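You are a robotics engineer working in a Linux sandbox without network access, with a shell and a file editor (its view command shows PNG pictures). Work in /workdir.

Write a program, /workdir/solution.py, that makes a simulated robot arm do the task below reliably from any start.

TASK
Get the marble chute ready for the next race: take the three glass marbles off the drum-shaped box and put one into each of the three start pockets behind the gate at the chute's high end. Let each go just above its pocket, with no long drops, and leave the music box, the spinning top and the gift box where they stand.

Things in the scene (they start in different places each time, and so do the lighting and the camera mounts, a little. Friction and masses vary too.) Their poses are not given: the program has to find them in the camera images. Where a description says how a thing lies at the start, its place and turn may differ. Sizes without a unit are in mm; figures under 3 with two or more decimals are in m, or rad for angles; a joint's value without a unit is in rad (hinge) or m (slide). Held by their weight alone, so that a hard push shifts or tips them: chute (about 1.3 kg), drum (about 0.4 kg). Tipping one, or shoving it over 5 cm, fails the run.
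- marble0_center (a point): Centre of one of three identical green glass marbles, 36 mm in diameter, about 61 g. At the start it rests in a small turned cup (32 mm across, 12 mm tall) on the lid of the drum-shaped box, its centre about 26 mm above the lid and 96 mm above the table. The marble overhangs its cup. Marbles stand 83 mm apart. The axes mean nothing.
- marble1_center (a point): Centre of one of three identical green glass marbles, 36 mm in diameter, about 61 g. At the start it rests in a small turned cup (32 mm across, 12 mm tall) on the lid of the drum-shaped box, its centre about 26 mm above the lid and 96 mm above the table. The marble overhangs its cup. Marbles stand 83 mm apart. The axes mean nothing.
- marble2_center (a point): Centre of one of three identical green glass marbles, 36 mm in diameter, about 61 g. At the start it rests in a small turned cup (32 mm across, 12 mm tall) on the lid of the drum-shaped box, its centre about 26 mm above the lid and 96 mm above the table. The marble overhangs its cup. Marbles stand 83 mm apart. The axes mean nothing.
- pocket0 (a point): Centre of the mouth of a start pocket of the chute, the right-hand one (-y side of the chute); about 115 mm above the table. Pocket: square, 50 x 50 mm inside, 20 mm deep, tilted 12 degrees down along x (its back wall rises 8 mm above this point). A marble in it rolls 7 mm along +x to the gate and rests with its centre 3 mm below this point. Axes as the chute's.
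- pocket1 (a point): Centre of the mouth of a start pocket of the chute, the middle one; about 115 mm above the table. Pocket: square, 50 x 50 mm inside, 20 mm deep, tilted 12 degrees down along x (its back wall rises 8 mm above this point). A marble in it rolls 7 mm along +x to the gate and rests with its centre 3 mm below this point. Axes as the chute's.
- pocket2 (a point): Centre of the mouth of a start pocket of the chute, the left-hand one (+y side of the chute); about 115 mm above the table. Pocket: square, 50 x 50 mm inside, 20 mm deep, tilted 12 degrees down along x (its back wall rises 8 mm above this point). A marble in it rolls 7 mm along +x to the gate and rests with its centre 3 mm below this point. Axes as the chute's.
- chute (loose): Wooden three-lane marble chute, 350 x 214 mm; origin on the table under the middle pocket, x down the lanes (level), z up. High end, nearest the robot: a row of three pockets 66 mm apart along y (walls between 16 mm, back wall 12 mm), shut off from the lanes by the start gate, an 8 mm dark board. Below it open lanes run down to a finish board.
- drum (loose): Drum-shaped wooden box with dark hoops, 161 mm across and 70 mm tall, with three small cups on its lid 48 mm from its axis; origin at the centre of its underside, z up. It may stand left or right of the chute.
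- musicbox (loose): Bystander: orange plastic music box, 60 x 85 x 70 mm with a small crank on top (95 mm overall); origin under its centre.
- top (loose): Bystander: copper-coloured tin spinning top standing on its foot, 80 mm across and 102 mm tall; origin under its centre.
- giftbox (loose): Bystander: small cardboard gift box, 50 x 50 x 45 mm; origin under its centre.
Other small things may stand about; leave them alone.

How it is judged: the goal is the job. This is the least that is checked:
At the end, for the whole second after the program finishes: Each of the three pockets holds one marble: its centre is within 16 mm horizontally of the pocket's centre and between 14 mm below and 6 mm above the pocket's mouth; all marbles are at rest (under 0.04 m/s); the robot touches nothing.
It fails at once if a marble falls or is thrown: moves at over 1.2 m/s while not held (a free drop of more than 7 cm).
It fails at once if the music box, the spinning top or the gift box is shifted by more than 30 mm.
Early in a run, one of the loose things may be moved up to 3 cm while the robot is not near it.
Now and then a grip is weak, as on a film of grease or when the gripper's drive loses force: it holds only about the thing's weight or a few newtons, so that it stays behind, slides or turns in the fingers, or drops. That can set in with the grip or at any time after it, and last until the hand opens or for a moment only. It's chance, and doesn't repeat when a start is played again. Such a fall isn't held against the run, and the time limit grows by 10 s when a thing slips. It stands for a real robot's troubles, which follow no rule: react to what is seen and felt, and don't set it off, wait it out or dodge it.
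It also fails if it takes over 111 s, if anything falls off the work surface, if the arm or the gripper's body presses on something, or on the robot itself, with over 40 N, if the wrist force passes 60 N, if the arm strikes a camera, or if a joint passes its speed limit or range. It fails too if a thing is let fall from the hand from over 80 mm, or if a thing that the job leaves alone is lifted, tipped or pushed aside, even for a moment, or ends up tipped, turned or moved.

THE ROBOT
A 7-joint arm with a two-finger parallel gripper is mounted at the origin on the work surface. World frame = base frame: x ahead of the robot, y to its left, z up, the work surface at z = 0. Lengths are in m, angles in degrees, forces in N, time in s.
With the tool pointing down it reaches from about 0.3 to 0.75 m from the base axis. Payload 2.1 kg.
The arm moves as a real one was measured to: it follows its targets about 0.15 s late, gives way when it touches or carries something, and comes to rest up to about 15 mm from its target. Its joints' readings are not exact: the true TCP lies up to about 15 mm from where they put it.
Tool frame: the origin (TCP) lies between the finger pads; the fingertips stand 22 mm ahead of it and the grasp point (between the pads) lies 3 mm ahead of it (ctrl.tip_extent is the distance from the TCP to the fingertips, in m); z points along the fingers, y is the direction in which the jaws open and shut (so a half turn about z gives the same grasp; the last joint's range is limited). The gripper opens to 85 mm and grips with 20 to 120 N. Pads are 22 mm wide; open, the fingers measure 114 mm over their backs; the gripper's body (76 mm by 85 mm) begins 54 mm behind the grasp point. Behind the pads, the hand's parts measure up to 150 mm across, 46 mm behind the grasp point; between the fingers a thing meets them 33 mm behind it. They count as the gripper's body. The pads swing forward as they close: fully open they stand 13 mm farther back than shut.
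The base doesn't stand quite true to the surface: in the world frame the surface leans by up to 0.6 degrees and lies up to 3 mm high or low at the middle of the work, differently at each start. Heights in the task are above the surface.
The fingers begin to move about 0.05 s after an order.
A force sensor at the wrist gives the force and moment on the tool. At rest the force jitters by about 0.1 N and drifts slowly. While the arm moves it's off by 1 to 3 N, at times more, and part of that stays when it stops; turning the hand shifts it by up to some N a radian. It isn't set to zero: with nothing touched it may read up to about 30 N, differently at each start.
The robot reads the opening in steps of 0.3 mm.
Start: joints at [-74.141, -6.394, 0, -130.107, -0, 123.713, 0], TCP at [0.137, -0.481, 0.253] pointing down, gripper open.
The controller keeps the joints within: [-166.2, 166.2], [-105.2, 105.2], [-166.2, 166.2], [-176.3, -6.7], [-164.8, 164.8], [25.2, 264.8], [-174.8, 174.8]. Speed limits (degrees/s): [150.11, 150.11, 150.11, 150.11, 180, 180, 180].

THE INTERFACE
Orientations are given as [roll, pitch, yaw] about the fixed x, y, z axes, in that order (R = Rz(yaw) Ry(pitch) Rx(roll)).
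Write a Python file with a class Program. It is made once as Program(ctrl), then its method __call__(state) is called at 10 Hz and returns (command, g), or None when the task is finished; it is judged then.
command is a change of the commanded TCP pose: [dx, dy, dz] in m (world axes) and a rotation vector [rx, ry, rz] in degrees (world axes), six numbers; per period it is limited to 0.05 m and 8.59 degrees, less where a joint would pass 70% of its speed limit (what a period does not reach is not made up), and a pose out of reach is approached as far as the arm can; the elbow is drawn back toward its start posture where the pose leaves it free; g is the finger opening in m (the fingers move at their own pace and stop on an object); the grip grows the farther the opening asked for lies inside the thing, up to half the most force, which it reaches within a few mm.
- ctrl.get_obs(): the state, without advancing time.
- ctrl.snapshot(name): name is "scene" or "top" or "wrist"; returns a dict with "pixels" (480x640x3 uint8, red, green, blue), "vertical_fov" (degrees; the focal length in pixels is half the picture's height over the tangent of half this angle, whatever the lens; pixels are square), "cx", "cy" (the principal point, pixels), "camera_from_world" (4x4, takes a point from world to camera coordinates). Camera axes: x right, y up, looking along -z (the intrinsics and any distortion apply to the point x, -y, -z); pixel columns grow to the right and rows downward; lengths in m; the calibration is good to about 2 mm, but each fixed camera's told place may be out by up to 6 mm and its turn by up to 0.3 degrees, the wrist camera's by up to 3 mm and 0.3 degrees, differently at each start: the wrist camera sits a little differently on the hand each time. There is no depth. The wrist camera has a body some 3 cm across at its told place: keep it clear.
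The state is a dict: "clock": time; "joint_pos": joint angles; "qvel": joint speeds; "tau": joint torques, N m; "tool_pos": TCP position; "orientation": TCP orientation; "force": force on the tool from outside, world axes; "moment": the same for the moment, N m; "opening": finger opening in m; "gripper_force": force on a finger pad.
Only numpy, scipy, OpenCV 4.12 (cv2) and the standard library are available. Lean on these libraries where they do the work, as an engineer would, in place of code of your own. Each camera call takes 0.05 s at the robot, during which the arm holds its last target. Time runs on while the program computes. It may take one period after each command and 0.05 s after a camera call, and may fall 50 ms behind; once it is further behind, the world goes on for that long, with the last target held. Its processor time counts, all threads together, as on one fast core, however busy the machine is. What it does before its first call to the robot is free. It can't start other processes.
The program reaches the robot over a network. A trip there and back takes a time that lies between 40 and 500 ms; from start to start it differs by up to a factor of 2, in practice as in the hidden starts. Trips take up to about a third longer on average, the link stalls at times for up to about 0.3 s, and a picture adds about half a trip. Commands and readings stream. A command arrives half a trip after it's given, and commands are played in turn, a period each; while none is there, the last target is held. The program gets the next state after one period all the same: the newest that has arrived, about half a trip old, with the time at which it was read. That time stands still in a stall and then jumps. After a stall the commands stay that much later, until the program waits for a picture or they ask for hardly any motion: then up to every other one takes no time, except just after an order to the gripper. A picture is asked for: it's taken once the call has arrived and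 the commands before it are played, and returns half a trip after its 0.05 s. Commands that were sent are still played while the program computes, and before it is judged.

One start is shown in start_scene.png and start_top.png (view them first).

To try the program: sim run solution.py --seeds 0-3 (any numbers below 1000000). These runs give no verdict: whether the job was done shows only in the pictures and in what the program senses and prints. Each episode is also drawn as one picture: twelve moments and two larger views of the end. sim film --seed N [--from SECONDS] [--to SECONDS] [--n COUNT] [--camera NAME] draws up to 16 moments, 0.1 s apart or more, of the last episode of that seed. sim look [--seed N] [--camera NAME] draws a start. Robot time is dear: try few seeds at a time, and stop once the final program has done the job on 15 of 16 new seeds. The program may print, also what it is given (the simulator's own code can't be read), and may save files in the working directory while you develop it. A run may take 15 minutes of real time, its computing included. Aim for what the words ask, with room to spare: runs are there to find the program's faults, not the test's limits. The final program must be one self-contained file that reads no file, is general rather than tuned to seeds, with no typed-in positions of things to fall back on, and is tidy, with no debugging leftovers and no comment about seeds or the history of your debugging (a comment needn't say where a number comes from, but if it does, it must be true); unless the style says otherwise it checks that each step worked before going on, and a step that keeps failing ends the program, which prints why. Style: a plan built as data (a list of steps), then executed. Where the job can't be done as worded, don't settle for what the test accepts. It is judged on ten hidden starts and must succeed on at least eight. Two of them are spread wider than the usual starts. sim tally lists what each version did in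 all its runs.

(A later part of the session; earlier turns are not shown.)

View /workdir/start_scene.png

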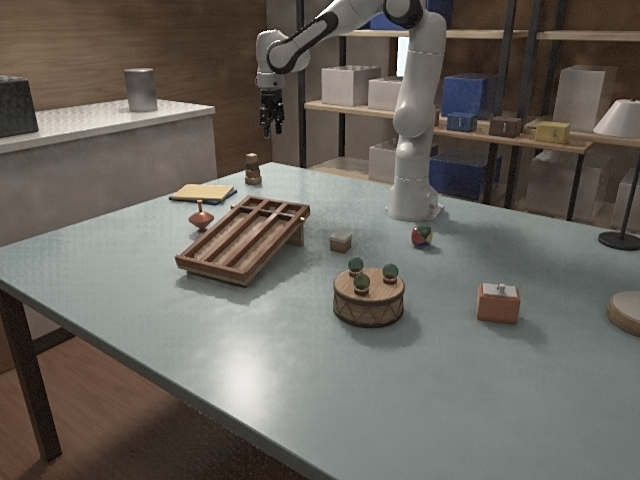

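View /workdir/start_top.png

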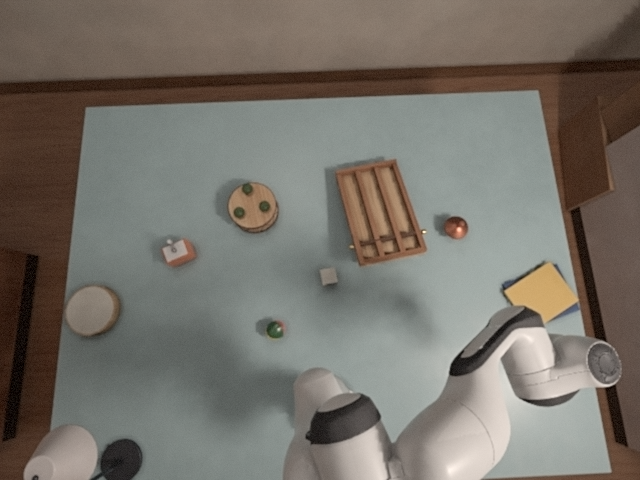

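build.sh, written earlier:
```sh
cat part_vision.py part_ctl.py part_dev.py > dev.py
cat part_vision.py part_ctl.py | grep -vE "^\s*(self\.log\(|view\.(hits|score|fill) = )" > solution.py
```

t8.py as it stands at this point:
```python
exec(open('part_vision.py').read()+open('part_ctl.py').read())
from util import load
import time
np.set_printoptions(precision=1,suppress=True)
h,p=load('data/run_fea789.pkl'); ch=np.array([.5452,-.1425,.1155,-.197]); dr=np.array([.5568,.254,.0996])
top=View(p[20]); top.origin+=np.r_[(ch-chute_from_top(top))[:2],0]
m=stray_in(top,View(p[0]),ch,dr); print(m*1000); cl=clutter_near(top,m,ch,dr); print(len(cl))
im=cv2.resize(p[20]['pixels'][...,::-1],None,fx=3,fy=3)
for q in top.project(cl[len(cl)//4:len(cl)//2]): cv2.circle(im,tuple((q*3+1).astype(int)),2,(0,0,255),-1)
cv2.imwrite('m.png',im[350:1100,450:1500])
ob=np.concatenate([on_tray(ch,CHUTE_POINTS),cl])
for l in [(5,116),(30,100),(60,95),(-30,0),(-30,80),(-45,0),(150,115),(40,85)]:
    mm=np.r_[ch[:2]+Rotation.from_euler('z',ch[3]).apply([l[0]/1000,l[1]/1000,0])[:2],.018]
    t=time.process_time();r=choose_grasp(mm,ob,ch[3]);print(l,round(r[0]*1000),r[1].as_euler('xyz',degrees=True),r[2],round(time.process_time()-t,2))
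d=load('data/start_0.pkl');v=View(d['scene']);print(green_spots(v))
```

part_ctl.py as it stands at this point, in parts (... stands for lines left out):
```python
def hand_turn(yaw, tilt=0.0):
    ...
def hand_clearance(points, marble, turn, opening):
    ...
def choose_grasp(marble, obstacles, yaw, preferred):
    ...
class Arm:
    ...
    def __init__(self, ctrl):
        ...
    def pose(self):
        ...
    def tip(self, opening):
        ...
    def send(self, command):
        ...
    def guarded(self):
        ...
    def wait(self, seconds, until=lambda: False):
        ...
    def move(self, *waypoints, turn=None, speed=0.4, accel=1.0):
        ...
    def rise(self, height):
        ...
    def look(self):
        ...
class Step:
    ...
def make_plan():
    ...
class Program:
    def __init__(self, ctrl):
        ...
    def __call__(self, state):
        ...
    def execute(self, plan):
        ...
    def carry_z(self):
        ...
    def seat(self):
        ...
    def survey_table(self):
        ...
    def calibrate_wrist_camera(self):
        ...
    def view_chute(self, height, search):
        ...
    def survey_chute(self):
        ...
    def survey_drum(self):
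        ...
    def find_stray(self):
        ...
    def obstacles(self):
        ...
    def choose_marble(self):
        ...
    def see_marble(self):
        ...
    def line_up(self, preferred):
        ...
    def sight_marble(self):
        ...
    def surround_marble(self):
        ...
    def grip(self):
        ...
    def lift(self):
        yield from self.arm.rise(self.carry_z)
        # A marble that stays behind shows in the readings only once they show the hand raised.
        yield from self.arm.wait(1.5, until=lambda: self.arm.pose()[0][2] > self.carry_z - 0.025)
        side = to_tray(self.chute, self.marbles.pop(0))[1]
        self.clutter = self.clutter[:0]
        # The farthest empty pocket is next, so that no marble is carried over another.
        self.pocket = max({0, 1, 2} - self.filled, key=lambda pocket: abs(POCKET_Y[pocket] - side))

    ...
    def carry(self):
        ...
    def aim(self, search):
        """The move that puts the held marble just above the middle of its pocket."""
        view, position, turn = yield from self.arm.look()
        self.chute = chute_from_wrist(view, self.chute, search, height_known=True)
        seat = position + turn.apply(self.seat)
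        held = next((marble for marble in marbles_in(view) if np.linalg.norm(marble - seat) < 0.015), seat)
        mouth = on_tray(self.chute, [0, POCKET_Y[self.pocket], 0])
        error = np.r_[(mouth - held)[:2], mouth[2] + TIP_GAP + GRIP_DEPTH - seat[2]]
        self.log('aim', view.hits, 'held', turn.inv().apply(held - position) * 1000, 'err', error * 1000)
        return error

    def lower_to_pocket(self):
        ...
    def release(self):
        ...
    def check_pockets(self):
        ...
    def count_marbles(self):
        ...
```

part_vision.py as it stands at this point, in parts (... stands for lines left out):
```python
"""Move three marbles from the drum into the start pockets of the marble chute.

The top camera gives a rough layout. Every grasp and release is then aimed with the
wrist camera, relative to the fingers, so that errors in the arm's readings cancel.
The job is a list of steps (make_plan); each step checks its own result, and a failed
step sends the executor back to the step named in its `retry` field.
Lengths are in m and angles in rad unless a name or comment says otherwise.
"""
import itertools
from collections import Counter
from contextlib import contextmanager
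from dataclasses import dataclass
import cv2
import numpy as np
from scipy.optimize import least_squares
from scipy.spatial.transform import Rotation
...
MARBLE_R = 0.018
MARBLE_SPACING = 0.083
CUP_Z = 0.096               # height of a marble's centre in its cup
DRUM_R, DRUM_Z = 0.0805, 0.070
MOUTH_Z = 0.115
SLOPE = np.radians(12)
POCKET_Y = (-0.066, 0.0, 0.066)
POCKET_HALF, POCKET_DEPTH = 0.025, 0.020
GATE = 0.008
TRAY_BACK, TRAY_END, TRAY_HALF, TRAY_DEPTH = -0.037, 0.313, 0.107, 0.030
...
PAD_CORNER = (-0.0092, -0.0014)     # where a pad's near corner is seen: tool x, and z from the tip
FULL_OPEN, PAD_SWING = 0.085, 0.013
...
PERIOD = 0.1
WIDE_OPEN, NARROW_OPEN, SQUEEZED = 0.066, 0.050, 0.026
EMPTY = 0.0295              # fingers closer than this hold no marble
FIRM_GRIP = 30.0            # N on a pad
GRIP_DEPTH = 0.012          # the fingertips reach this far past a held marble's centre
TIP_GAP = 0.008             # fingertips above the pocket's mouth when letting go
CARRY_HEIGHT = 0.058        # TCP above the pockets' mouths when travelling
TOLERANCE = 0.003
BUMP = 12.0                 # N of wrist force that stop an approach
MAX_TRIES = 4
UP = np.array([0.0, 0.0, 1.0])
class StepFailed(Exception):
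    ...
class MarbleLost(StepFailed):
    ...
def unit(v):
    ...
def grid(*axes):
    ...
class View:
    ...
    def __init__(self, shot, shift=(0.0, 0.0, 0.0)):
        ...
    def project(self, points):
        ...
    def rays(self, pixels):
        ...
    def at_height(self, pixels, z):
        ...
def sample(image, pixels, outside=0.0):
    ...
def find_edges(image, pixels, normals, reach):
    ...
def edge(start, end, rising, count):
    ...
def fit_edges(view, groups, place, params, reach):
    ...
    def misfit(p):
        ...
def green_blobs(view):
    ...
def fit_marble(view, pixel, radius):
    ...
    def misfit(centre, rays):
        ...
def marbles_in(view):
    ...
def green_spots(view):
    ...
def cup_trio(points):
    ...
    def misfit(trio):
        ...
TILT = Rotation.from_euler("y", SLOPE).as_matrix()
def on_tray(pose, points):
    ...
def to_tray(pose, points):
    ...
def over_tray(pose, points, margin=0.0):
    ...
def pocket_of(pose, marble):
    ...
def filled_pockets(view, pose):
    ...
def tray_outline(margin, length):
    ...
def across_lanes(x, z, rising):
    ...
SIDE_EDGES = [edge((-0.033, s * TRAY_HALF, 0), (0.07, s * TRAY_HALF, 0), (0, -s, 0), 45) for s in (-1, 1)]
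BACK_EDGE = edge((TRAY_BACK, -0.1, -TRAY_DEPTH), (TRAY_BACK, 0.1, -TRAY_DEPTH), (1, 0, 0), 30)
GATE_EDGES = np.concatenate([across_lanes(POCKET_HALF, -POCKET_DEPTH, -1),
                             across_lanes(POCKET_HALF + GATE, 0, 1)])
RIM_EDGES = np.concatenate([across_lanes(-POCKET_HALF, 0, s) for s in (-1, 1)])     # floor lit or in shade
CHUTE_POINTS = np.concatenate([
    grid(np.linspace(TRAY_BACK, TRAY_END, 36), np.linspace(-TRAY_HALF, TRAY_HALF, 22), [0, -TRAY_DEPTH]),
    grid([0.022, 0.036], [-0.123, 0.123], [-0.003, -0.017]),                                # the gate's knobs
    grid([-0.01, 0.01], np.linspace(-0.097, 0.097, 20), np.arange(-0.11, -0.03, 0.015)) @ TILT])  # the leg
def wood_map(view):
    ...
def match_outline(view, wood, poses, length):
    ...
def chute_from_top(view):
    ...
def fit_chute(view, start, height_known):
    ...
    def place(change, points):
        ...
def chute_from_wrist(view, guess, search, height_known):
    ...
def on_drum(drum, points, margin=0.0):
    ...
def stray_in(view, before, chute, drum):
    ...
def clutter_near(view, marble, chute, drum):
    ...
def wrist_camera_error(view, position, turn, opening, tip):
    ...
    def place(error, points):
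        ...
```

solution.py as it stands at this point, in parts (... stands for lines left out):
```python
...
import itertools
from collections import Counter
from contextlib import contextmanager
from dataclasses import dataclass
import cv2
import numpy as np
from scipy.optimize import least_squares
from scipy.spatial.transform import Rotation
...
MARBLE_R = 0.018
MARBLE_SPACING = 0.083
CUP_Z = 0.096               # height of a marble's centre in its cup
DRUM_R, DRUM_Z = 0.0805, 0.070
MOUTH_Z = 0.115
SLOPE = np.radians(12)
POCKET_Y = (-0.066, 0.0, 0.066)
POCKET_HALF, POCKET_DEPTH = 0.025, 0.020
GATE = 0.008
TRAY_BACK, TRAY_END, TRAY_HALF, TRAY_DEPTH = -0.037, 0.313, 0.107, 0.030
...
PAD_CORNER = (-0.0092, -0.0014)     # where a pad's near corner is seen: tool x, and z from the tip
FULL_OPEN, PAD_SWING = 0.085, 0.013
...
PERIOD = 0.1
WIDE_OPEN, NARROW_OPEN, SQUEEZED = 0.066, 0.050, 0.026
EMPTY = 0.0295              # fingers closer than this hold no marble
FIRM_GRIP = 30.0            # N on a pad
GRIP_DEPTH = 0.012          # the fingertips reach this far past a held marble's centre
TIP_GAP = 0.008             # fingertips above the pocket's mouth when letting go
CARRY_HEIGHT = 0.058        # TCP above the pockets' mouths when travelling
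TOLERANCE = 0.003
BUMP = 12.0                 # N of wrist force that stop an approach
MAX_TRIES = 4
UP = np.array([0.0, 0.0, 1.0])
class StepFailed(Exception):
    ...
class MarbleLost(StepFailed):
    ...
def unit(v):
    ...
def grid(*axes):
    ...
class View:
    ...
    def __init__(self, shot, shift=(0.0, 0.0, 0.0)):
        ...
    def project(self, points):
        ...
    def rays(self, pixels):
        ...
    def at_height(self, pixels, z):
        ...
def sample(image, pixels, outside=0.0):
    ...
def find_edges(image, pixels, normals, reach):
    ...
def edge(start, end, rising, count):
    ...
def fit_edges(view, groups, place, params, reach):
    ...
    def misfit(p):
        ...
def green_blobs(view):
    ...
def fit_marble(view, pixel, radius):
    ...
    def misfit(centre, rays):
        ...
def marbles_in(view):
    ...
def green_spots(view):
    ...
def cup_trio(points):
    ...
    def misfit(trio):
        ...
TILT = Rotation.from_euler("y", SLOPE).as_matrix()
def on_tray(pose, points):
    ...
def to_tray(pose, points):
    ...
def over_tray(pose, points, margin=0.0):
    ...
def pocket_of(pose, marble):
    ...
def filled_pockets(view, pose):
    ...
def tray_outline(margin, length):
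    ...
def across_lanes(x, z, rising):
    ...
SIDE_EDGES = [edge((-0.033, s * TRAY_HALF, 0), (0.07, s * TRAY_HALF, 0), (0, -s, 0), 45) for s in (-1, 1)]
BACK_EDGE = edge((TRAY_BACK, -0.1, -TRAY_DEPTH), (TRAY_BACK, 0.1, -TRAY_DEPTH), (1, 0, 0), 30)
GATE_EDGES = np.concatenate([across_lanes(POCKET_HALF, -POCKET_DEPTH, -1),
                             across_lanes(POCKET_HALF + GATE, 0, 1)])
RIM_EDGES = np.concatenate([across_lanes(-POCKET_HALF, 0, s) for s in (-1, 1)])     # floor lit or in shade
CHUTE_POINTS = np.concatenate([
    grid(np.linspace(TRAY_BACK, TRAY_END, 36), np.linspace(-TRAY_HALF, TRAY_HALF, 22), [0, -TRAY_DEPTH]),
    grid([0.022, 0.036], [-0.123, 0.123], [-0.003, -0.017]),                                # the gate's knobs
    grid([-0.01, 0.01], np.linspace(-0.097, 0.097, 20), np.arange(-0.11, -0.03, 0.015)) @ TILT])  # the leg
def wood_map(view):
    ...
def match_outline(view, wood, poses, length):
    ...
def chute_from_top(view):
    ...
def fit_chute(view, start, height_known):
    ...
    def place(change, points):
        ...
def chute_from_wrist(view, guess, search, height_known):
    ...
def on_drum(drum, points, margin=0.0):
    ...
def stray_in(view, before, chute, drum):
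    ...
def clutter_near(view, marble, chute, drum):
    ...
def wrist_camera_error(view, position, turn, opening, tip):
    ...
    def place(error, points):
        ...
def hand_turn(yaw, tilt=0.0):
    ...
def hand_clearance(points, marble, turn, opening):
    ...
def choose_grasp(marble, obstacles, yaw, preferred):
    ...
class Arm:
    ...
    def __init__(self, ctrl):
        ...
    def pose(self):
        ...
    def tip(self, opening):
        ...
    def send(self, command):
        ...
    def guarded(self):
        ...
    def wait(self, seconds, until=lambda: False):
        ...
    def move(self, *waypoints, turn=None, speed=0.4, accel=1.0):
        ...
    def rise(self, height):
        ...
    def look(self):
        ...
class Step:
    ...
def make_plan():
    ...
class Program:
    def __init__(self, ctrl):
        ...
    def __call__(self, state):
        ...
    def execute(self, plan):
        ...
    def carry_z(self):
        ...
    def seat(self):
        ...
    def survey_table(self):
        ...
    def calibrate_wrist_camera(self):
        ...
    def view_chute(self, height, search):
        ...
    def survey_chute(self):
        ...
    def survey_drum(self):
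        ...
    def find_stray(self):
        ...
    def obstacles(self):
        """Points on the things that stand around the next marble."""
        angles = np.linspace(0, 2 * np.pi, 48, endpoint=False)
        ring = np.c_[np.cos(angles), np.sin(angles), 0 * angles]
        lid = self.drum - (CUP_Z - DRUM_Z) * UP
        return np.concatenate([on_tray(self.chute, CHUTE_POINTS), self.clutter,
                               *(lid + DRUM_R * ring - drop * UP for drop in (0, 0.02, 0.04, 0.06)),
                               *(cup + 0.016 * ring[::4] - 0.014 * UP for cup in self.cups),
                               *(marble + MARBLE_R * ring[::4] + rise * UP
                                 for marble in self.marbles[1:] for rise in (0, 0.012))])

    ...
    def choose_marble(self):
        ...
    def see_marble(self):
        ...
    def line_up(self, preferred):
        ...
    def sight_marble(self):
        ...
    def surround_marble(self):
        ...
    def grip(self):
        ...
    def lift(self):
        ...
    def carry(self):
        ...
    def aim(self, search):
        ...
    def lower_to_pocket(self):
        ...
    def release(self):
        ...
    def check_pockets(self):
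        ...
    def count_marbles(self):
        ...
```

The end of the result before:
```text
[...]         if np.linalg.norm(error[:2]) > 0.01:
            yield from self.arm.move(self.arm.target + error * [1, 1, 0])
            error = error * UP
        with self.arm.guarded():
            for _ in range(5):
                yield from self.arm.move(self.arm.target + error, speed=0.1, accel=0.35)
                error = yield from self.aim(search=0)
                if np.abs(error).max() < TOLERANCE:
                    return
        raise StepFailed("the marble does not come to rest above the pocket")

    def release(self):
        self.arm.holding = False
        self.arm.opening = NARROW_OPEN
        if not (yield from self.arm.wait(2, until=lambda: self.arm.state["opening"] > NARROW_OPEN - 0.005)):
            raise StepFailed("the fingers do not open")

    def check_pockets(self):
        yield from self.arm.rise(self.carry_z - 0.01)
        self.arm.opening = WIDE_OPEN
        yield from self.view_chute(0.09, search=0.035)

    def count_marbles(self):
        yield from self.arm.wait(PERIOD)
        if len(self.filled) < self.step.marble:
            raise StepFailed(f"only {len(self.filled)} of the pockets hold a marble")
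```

```bash
cd /workdir; python - <<'E'
s=open('part_ctl.py').read()
s=s.replace('''        error = np.r_[(mouth - held)[:2], mouth[2] + TIP_GAP + GRIP_DEPTH - seat[2]]
        self.log('aim', view.hits, 'held', turn.inv().apply(held - position) * 1000, 'err', error * 1000)
        return error
''','''        self.log('aim', view.hits, 'held', turn.inv().apply(held - position) * 1000, 'err', (mouth - held) * 1000)
        return np.r_[(mouth - held)[:2], mouth[2] + TIP_GAP + GRIP_DEPTH - seat[2]]
''').replace("so that no marble is carried over another.","to avoid carrying marbles over filled ones.")
open('part_ctl.py','w').write(s)
s=open('part_vision.py').read()
s=s.replace("step sends the executor back to the step named in its `retry` field.","step sends the executor to the step named in its `retry` or `if_lost` field.")
open('part_vision.py','w').write(s)
E
sh build.sh; mk(){ (cat part_vision.py part_ctl.py part_dev.py; echo "DROP_N=$1; DROP_F=$2"; cat part_drop.py) > drop_$3.py; }
mk 1 0.22 c; mk 1 0.85 d
sim run drop_c.py --seeds 12 > o1.txt;  sim run drop_d.py --seeds 13,14 >o2.txt; cat o1.txt o2.txt; for i in $(cat o1.txt o2.txt | awk '/saved/{print $2}'); do echo == $i; grep -E "chute \[|stray|grasp [0-9-]" data/run_$i.log ; done
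```

```text
seed 12: ran (83.63 s, 0.13 s of it while the program computed)
  peaks (forces smoothed over 0.04 s; joint_speed as a share of its limit): {'wrist_N': 4.82, 'joint_speed': 0.64}
  printed:
    DROP at 15.325 [427.1  -5.7 172.8]
    16.1 s: carry failed: the marble slipped out of the fingers
    18.3 s: count_marbles failed: only 0 of the pockets hold a marble
    82.1 s: each pocket holds a marble
    saved 1c5587 cam [1.4 0.  1.5] chute [427.3 287.8 115.2  -7.2] drum [ 452.6 -162.1   98.1] pics 31
seed 12 drawn, picture: /workdir/pics/film_30_12.png
1 run
seed 13: ran (59.91 s)
  peaks (forces smoothed over 0.04 s; joint_speed as a share of its limit): {'wrist_N': 3.11, 'joint_speed': 0.42}
  printed:
    DROP at 18.8083 [498.3 147.3 175.3]
    19.7 s: lower_to_pocket failed: the marble slipped out of the fingers
    58.2 s: each pocket holds a marble
    saved 7ea626 cam [0.3 1.7 0.7] chute [495.6 137.1 117.1  -6.2] drum [ 544.  -298.8   98. ] pics 20
seed 14: ran (56.24 s, 0.05 s of it while the program computed)
  peaks (forces smoothed over 0.04 s; joint_speed as a share of its limit): {'wrist_N': 3.65, 'joint_speed': 0.28}
  printed:
    DROP at 16.0667 [493.3 163.4 175.4]
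    17.1 s: lower_to_pocket failed: the marble slipped out of the fingers
    54.5 s: each pocket holds a marble
    saved 8e5bce cam [-1.1  0.8 -0.2] chute [504.1 133.8 116.2  11.2] drum [ 506.7 -161.9   98. ] pics 21
seed 13 drawn, picture: /workdir/pics/film_32_13.png
seed 14 drawn, picture: /workdir/pics/film_32_14.png
2 run
== 1c5587
5.7 chute [ 420.2  288.6  114.8 -152. ] [40 39 22 25 20] [-3.2 -2.9 -3. ]
8.5 grasp 12.0 [180.    0.  -53.7] 0.066 [ 444.5 -114.2   96. ]
10.9 grasp 14.0 [180.    0.  -53.7] 0.066 [ 445.7 -112.4   97.3]
18.2 chute [ 419.7  290.   114.9 -143.6] [27 34 27 26  9] [-3.1 -2.9 -3. ]
18.3 grasp 44.0 [180.    0.   -8.2] 0.066 [ 498.5 -179.5   98.1]
21.2 grasp 43.0 [180.    0.   -8.2] 0.066 [ 496.7 -177.9   98.9]
36.8 chute [ 419.8  289.9  115.2 -143.5] [26 32 29 29  9] [-3.3 -2.9 21.4]
54.8 chute [ 419.4  290.2  115.5 -150.7] [35 38 14 23 19] [-3.2 21.5 21.3]
58.4 stray [399.8 177.3  18. ] [  17.9 -114.5  -95.8] 140
58.4 grasp 3.0 [180.  -45.   66.4] 0.066 [399.8 177.3  18. ]
64.0 grasp 3.0 [180.  -45.   66.4] 0.066 [390.8 175.4  18.5]
82.0 chute [ 427.3  287.8  115.2 -125.8] [32 35 22 24 18] [22.2 21.4 21.2]
== 7ea626
5.9 chute [ 497.   135.9  117.3 -111.4] [39 42 26 44 23] [-1.7 -2.1 -2.2]
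9.0 grasp 11.0 [180.    0.   -6.4] 0.066 [ 557.1 -252.    95.5]
11.0 grasp 11.0 [180.    0.   -6.4] 0.066 [ 559.5 -250.5   95.8]
21.5 chute [ 495.6  136.9  117.  -108.3] [39 40 27 40 24] [-1.8 14.5 -2.2]
21.8 grasp 48.0 [180.    0.   -6.2] 0.066 [ 497.  -310.7  100.6]
24.8 grasp 9.0 [180.  -15.   68.8] 0.066 [ 498.4 -306.3   97.3]
42.2 chute [ 495.5  137.   117.2 -107. ] [39 40 26 25 26] [-1.8 14.2 14.9]
58.1 chute [ 495.6  137.1  117.1 -107.9] [39 39 27 24 26] [15.8 14.6 15.2]
== 8e5bce
5.9 chute [504.5 134.  117.4 193.7] [39 39 13 23 21] [-2.9 -2.5 -2. ]
8.5 grasp 14.0 [180.    0.   11.1] 0.066 [ 504.  -113.5   97.5]
10.5 grasp 14.0 [180.    0.   11.1] 0.066 [ 505.3 -110.9   97.6]
19.2 chute [503.9 133.6 116.1 195.8] [39 39 12 25 22] [-2.9 12.8 -2. ]
19.2 grasp 48.0 [180.    0.   11.2] 0.066 [ 550.5 -184.4   96.9]
22.0 grasp 47.0 [180.    0.   11.2] 0.066 [ 549.  -182.1   97.6]
36.4 chute [503.9 133.7 116.3 195.4] [39 40 19 23 23] [-3.  12.9 12.8]
36.5 grasp 142.0 [180.    0.   11.2] 0.066 [ 465.5 -187.8   99.6]
39.2 grasp 139.0 [180.    0.   11.2] 0.066 [ 465.3 -184.4   97.7]
54.4 chute [504.1 133.8 116.2 195.3] [39 39 16 24 23] [12.  13.  12.6]
```

```bash
cd /workdir; python - <<'E'
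s=open('part_ctl.py').read()
a='''        lid = self.drum - (CUP_Z - DRUM_Z) * UP
'''
assert a in s
s=s.replace(a,a+'''        other_cups = [cup for cup in self.cups if np.linalg.norm(cup - self.marbles[0]) > 0.02]
''').replace("0.014 * UP for cup in self.cups)","0.014 * UP for cup in other_cups)")
open('part_ctl.py','w').write(s)
E
sh build.sh; grep -nE "log\(|view\.(hits|score|fill)|seed" solution.py; awk 'length>115' solution.py; sim run solution.py --seeds 100-107 | tee f1.txt
```

```text
78:        r, g, b = cv2.split(cv2.log(smooth + 4))
408:    shade = cv2.log(view.brightness + 20)
            marble = stray_in(View(self.ctrl.snapshot("scene"), shift), self.before["scene"], self.chute, self.drum)
        if np.linalg.norm(start - self.arm.target) > 0.015 or (turn * self.arm.target_turn.inv()).magnitude() > 0.1:
seed 100: ran (55.36 s)
  peaks (forces smoothed over 0.04 s; joint_speed as a share of its limit): {'wrist_N': 1.78, 'joint_speed': 0.23}
  printed:
    53.8 s: each pocket holds a marble
seed 101: ran (59.58 s)
  peaks (forces smoothed over 0.04 s; joint_speed as a share of its limit): {'wrist_N': 3.17, 'joint_speed': 0.28}
  printed:
    58.0 s: each pocket holds a marble
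seed 102: ran (62.36 s)
  peaks (forces smoothed over 0.04 s; joint_speed as a share of its limit): {'wrist_N': 3.12, 'joint_speed': 0.25}
  printed:
    60.7 s: each pocket holds a marble
seed 103: ran (62.13 s)
  peaks (forces smoothed over 0.04 s; joint_speed as a share of its limit): {'wrist_N': 3.94, 'joint_speed': 0.39}
  printed:
    60.6 s: each pocket holds a marble
seed 104: ran (62.43 s)
  peaks (forces smoothed over 0.04 s; joint_speed as a share of its limit): {'wrist_N': 1.8, 'joint_speed': 0.27}
  printed:
    60.9 s: each pocket holds a marble
seed 105: ran (53.16 s)
  peaks (forces smoothed over 0.04 s; joint_speed as a share of its limit): {'wrist_N': 3.03, 'joint_speed': 0.26}
  printed:
    51.6 s: each pocket holds a marble
seed 106: ran (71.54 s)
  peaks (forces smoothed over 0.04 s; joint_speed as a share of its limit): {'wrist_N': 3.85, 'joint_speed': 0.29}
  printed:
    69.8 s: each pocket holds a marble
seed 107: ran (61.88 s)
  peaks (forces smoothed over 0.04 s; joint_speed as a share of its limit): {'wrist_N': 2.33, 'joint_speed': 0.37}
  printed:
    60.2 s: each pocket holds a marble
seed 100 drawn, picture: /workdir/pics/film_40_100.png
seed 101 drawn, picture: /workdir/pics/film_40_101.png
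seed 102 drawn, picture: /workdir/pics/film_40_102.png
seed 103 drawn, picture: /workdir/pics/film_40_103.png
seed 104 drawn, picture: /workdir/pics/film_40_104.png
seed 105 drawn, picture: /workdir/pics/film_40_105.png
seed 106 drawn, picture: /workdir/pics/film_40_106.png
seed 107 drawn, picture: /workdir/pics/film_40_107.png
8 run
```

```bash
cd /workdir; sim run solution.py --seeds 108-115 | tee f2.txt | grep -v drawn; python - <<'E'
import cv2,numpy as np,re
fs=re.findall(r'picture: (\S+)',open('f1.txt').read()+open('f2.txt').read())
I=[]
for f in fs:
    im=cv2.imread(f); a=cv2.resize(im[675:,:600],(300,225),interpolation=cv2.INTER_AREA)
    s0=im[:225,:300]; s1=im[450:675,900:]
    t=np.hstack([s0[50:190],s1[50:190],a[20:160]]); cv2.putText(t,f[-7:-4],(5,20),0,.6,(0,255,255),2); I.append(t)
cv2.imwrite('m.png',np.hstack([np.vstack(I[:8]),np.vstack(I[8:])]))
E
```

View /workdir/m.png

```text
seed 108: ran (63.04 s)
  peaks (forces smoothed over 0.04 s; joint_speed as a share of its limit): {'wrist_N': 1.78, 'joint_speed': 0.39}
  printed:
    61.4 s: each pocket holds a marble
seed 109: ran (57.41 s)
  peaks (forces smoothed over 0.04 s; joint_speed as a share of its limit): {'wrist_N': 4.11, 'joint_speed': 0.29}
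  printed:
    55.7 s: each pocket holds a marble
seed 110: ran (65.79 s)
  peaks (forces smoothed over 0.04 s; joint_speed as a share of its limit): {'wrist_N': 2.14, 'joint_speed': 0.35}
  printed:
    6.4 s: survey_chute failed: the chute's pockets are not in the wrist picture
    64.2 s: each pocket holds a marble
seed 111: ran (57.2 s)
  peaks (forces smoothed over 0.04 s; joint_speed as a share of its limit): {'wrist_N': 2.08, 'joint_speed': 0.23}
  printed:
    55.6 s: each pocket holds a marble
seed 112: ran (61.88 s)
  peaks (forces smoothed over 0.04 s; joint_speed as a share of its limit): {'wrist_N': 2.69, 'joint_speed': 0.33}
  printed:
    60.3 s: each pocket holds a marble
seed 113: ran (59.95 s)
  peaks (forces smoothed over 0.04 s; joint_speed as a share of its limit): {'wrist_N': 2.26, 'joint_speed': 0.26}
  printed:
    58.3 s: each pocket holds a marble
seed 114: ran (57.53 s)
  peaks (forces smoothed over 0.04 s; joint_speed as a share of its limit): {'wrist_N': 1.69, 'joint_speed': 0.28}
  printed:
    55.9 s: each pocket holds a marble
seed 115: ran (63.28 s)
  peaks (forces smoothed over 0.04 s; joint_speed as a share of its limit): {'wrist_N': 3.36, 'joint_speed': 0.31}
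  printed:
    61.6 s: each pocket holds a marble
8 run
```

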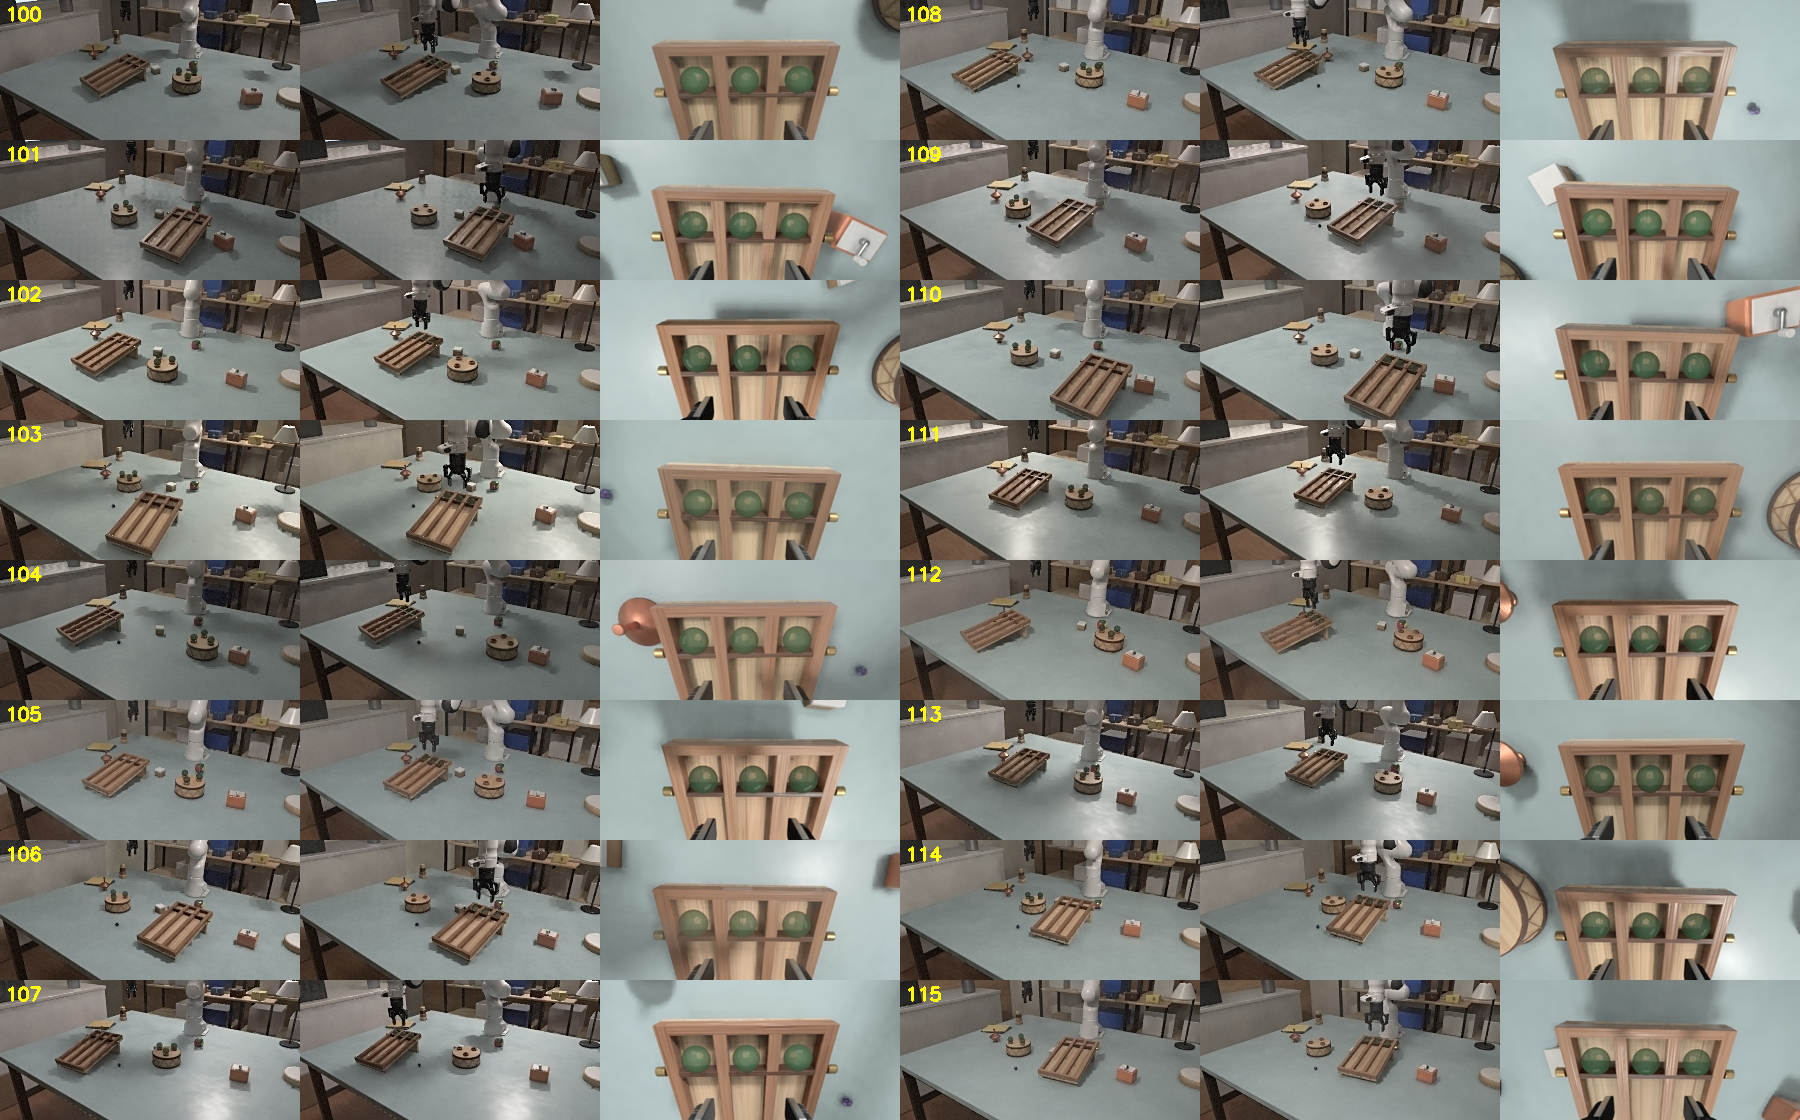

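```bash
cd /workdir; mkdir -p dev; mv part_*.py t[0-9].py probe*.py drop_*.py dev.py util.py mont.py build.sh *.txt m.png m2.png data dev/; rm -rf __pycache__; ls; wc -l solution.py; sim tally
```

```text
dev
pics
solution.py
start_scene.png
start_top.png
821 solution.py
versions 1-2: 3 runs
version 3, dev.py: 2 runs, on seeds 0-1; peak wrist force 8 N, highest fall 14 mm, largest shift of a thing to be left alone 1 mm
version 4, dev.py: 6 runs, on seeds 2-7; peak wrist force 32 N, highest fall 14 mm, largest shift of a thing to be left alone 1 mm
version 5, dev.py: 8 runs, on seeds 2-3,6,8-12; peak wrist force 4 N, highest fall 15 mm, largest shift of a thing to be left alone 2 mm
version 6, drop_a.py: 1 runs, on seeds 9; peak wrist force 3 N, highest fall 52 mm, largest shift of a thing to be left alone 1 mm
version 7, drop_b.py: 1 runs, on seeds 2; peak wrist force 4 N, highest fall 114 mm, largest shift of a thing to be left alone 0 mm
version 8, drop_b.py: 2 runs, on seeds 2,7; peak wrist force 3 N, highest fall 10 mm, largest shift of a thing to be left alone 1 mm
version 9, drop_c.py: 2 runs, on seeds 6,12; peak wrist force 3 N, highest fall 114 mm, largest shift of a thing to be left alone 1 mm
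version 10, drop_b.py: 2 runs, on seeds 2,7; peak wrist force 4 N, highest fall 114 mm, largest shift of a thing to be left alone 1 mm
version 11, drop_c.py: 2 runs, on seeds 6,12; peak wrist force 6 N, highest fall 113 mm, largest shift of a thing to be left alone 1 mm
version 12, drop_c.py: 1 runs, on seeds 12; peak wrist force 5 N, highest fall 102 mm, largest shift of a thing to be left alone 1 mm
version 13, drop_d.py: 2 runs, on seeds 13-14; peak wrist force 4 N, highest fall 44 mm, largest shift of a thing to be left alone 1 mm
version 14, solution.py as it stands: 16 runs, on seeds 100-115; peak wrist force 4 N, highest fall 18 mm, largest shift of a thing to be left alone 4 mm
```

```bash
cd /workdir; for s in $(seq 100 115); do sim film --seed $s --from 0 --to 52 --n 4 --camera top; done > dev/films.txt; cat dev/films.txt | head -3; python -c "
import cv2,re
f=re.findall(r'picture: (\S+)',open('dev/films.txt').read()); print(cv2.imread(f[0]).shape); cv2.imwrite('dev/m.png',cv2.imread(f[4]))"
```

View /workdir/dev/m.png

```text
picture: /workdir/pics/part_2_100.png
picture: /workdir/pics/part_3_101.png
picture: /workdir/pics/part_4_102.png
(900, 1200, 3)
```

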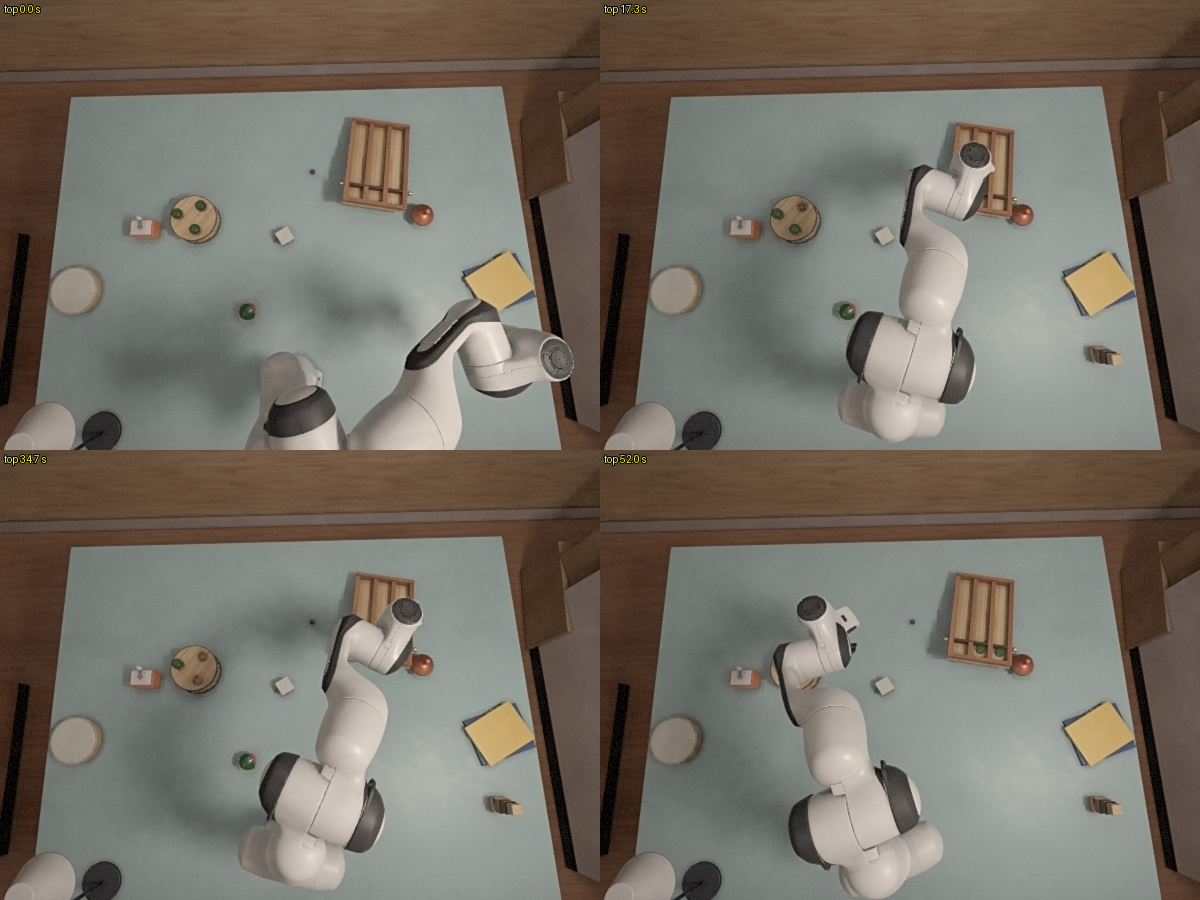

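```bash
cd /workdir; python - <<'E'
import cv2,re,numpy as np
fs=re.findall(r'picture: (\S+)',open('dev/films.txt').read()); T=[]
for f in fs:
    im=cv2.GaussianBlur(cv2.imread(f).astype(np.float32),(0,0),.7); a=im[:450,:600]; b=im[450:,600:]
    d=np.log(b+5)-np.log(a+5); d-=cv2.medianBlur(np.clip(128+d*200,0,255).astype(np.uint8),21).astype(np.float32)/200-128/200
    t=np.clip(128+d*350,0,255)*.75+a*.25; t=t[100:380,50:560].astype(np.uint8).copy(); cv2.putText(t,f[-7:-4],(5,20),0,.7,(0,0,255),2); T.append(t)
cv2.imwrite('dev/m.png',np.vstack([np.hstack(T[i:i+4]) for i in range(0,16,4)]))
E
```

View /workdir/dev/m.png

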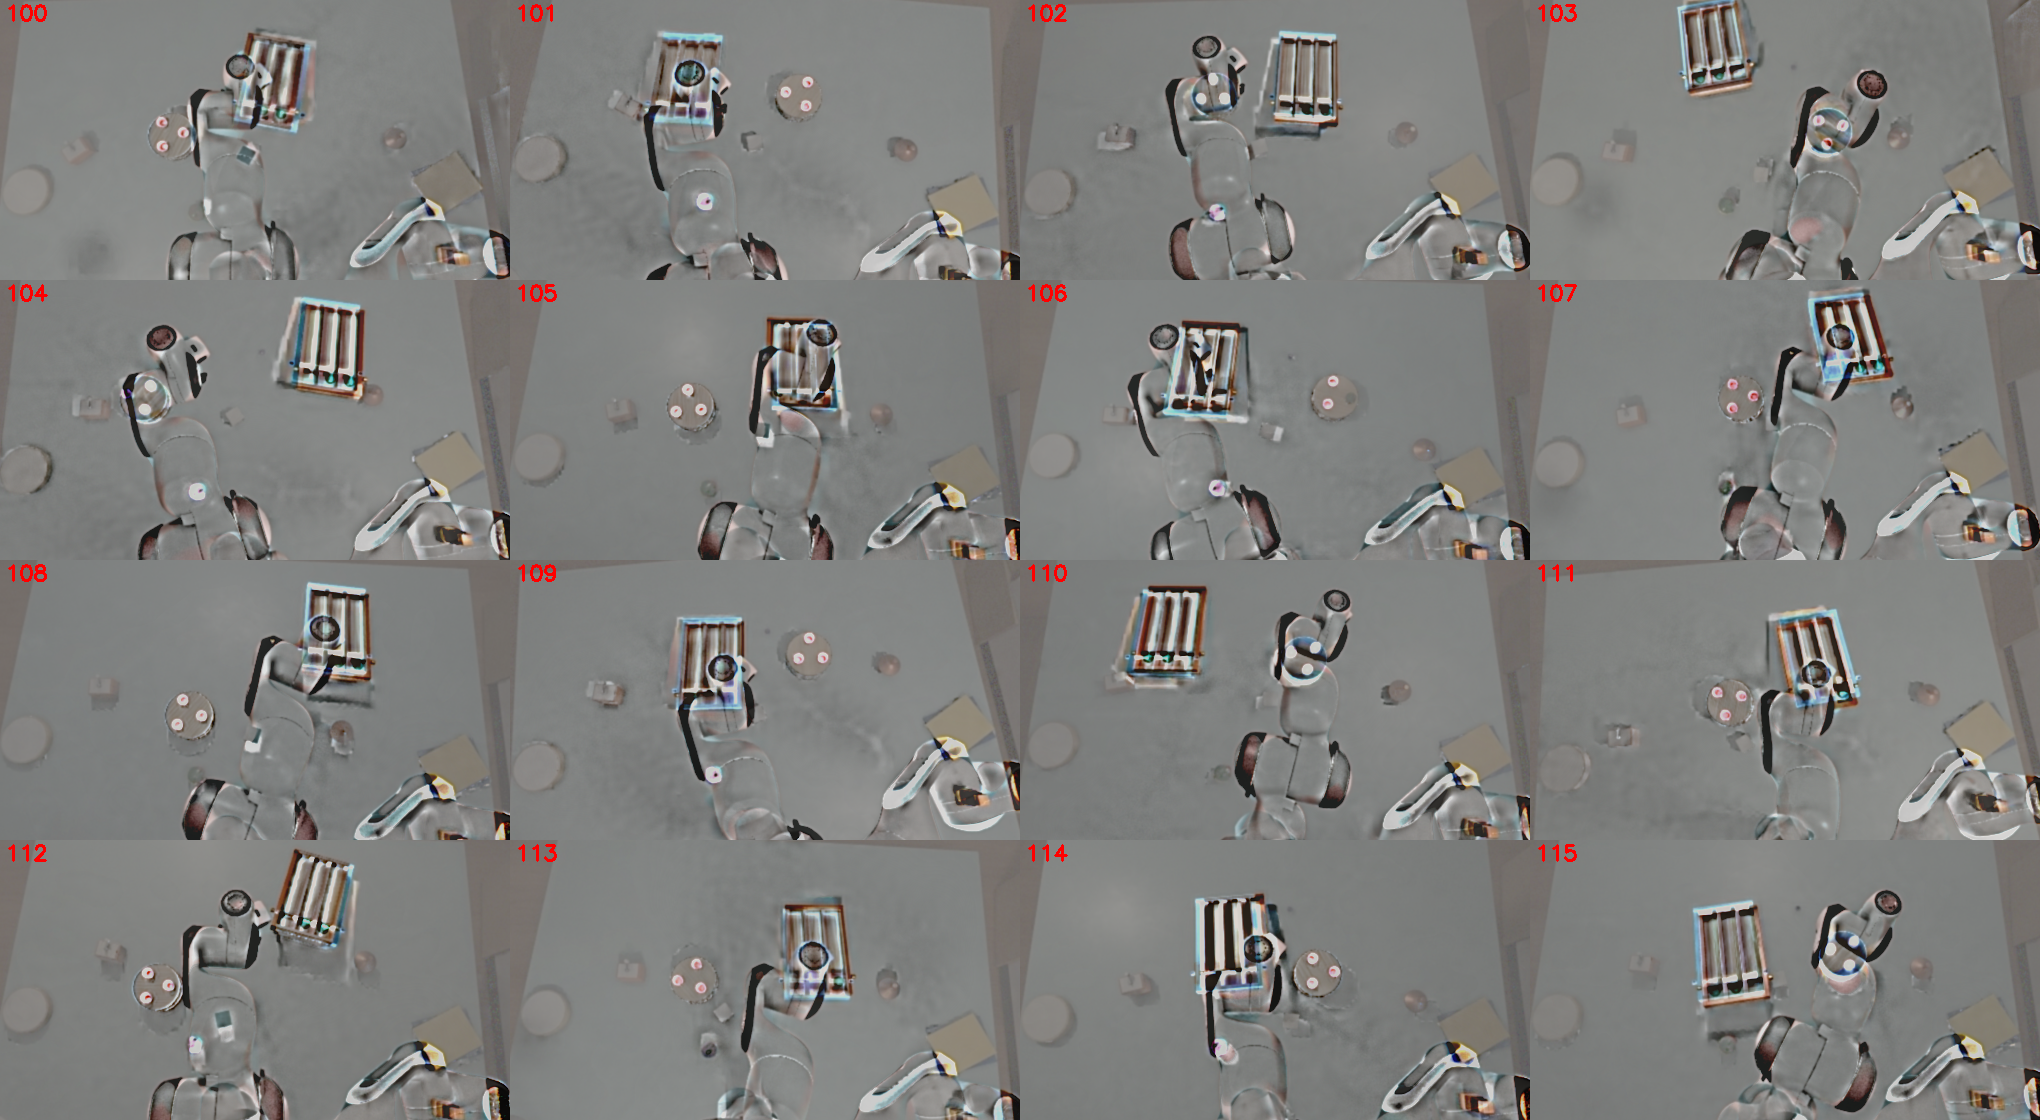

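```bash
cd /workdir; python - <<'E'
import cv2,re,numpy as np
fs=re.findall(r'picture: (\S+)',open('dev/films.txt').read())
im=cv2.imread(fs[12]); F=[im[:450,:600],im[:450,600:],im[450:,:600],im[450:,600:]]
for a in F:
    c=a[210:285,170:250].astype(np.float32); m=(np.log(c[...,2]+4)-np.log(c[...,0]+4)>.25).astype(np.uint8)
    k=max(cv2.findContours(m,0,2)[0],key=cv2.contourArea,default=None)
    if k is not None: M=cv2.moments(cv2.convexHull(k)); print(M['m10']/M['m00'],M['m01']/M['m00'],M['m00'])
cv2.imwrite('dev/m.png',np.hstack([cv2.resize(a[190:300,130:260],None,fx=3.5,fy=3.5,interpolation=cv2.INTER_CUBIC) for a in F]))
E
```

View /workdir/dev/m.png

```text
37.17250530785562 37.519904458598724 1884.0
37.1902486505619 37.54411114060702 1883.5
37.542089339740166 37.737942694429606 1873.0
40.334300451321724 38.5894584139265 2068.0
```

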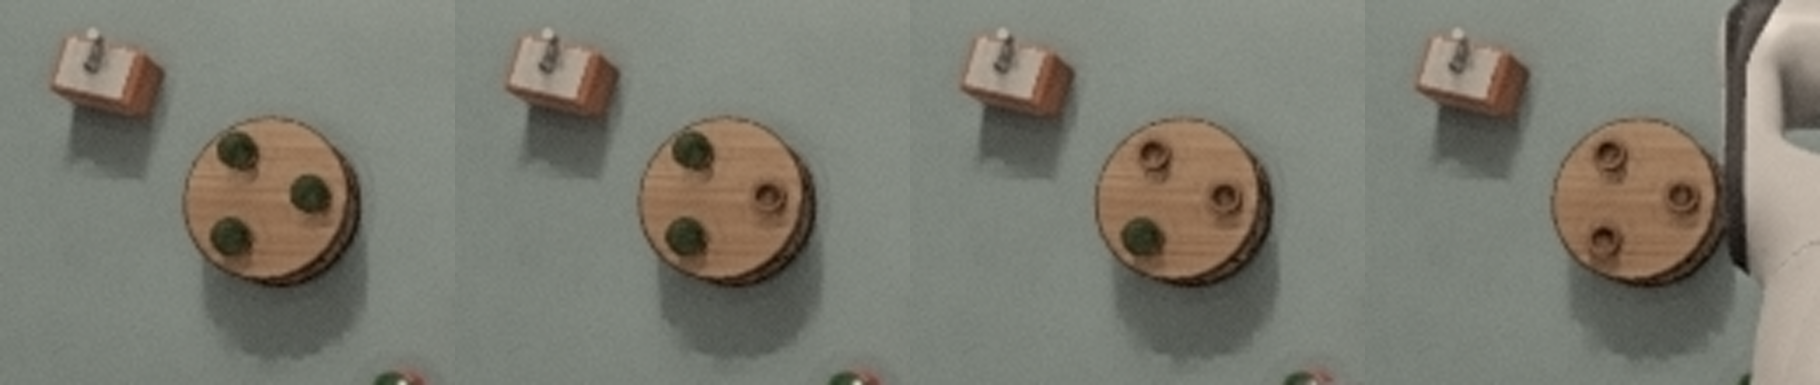

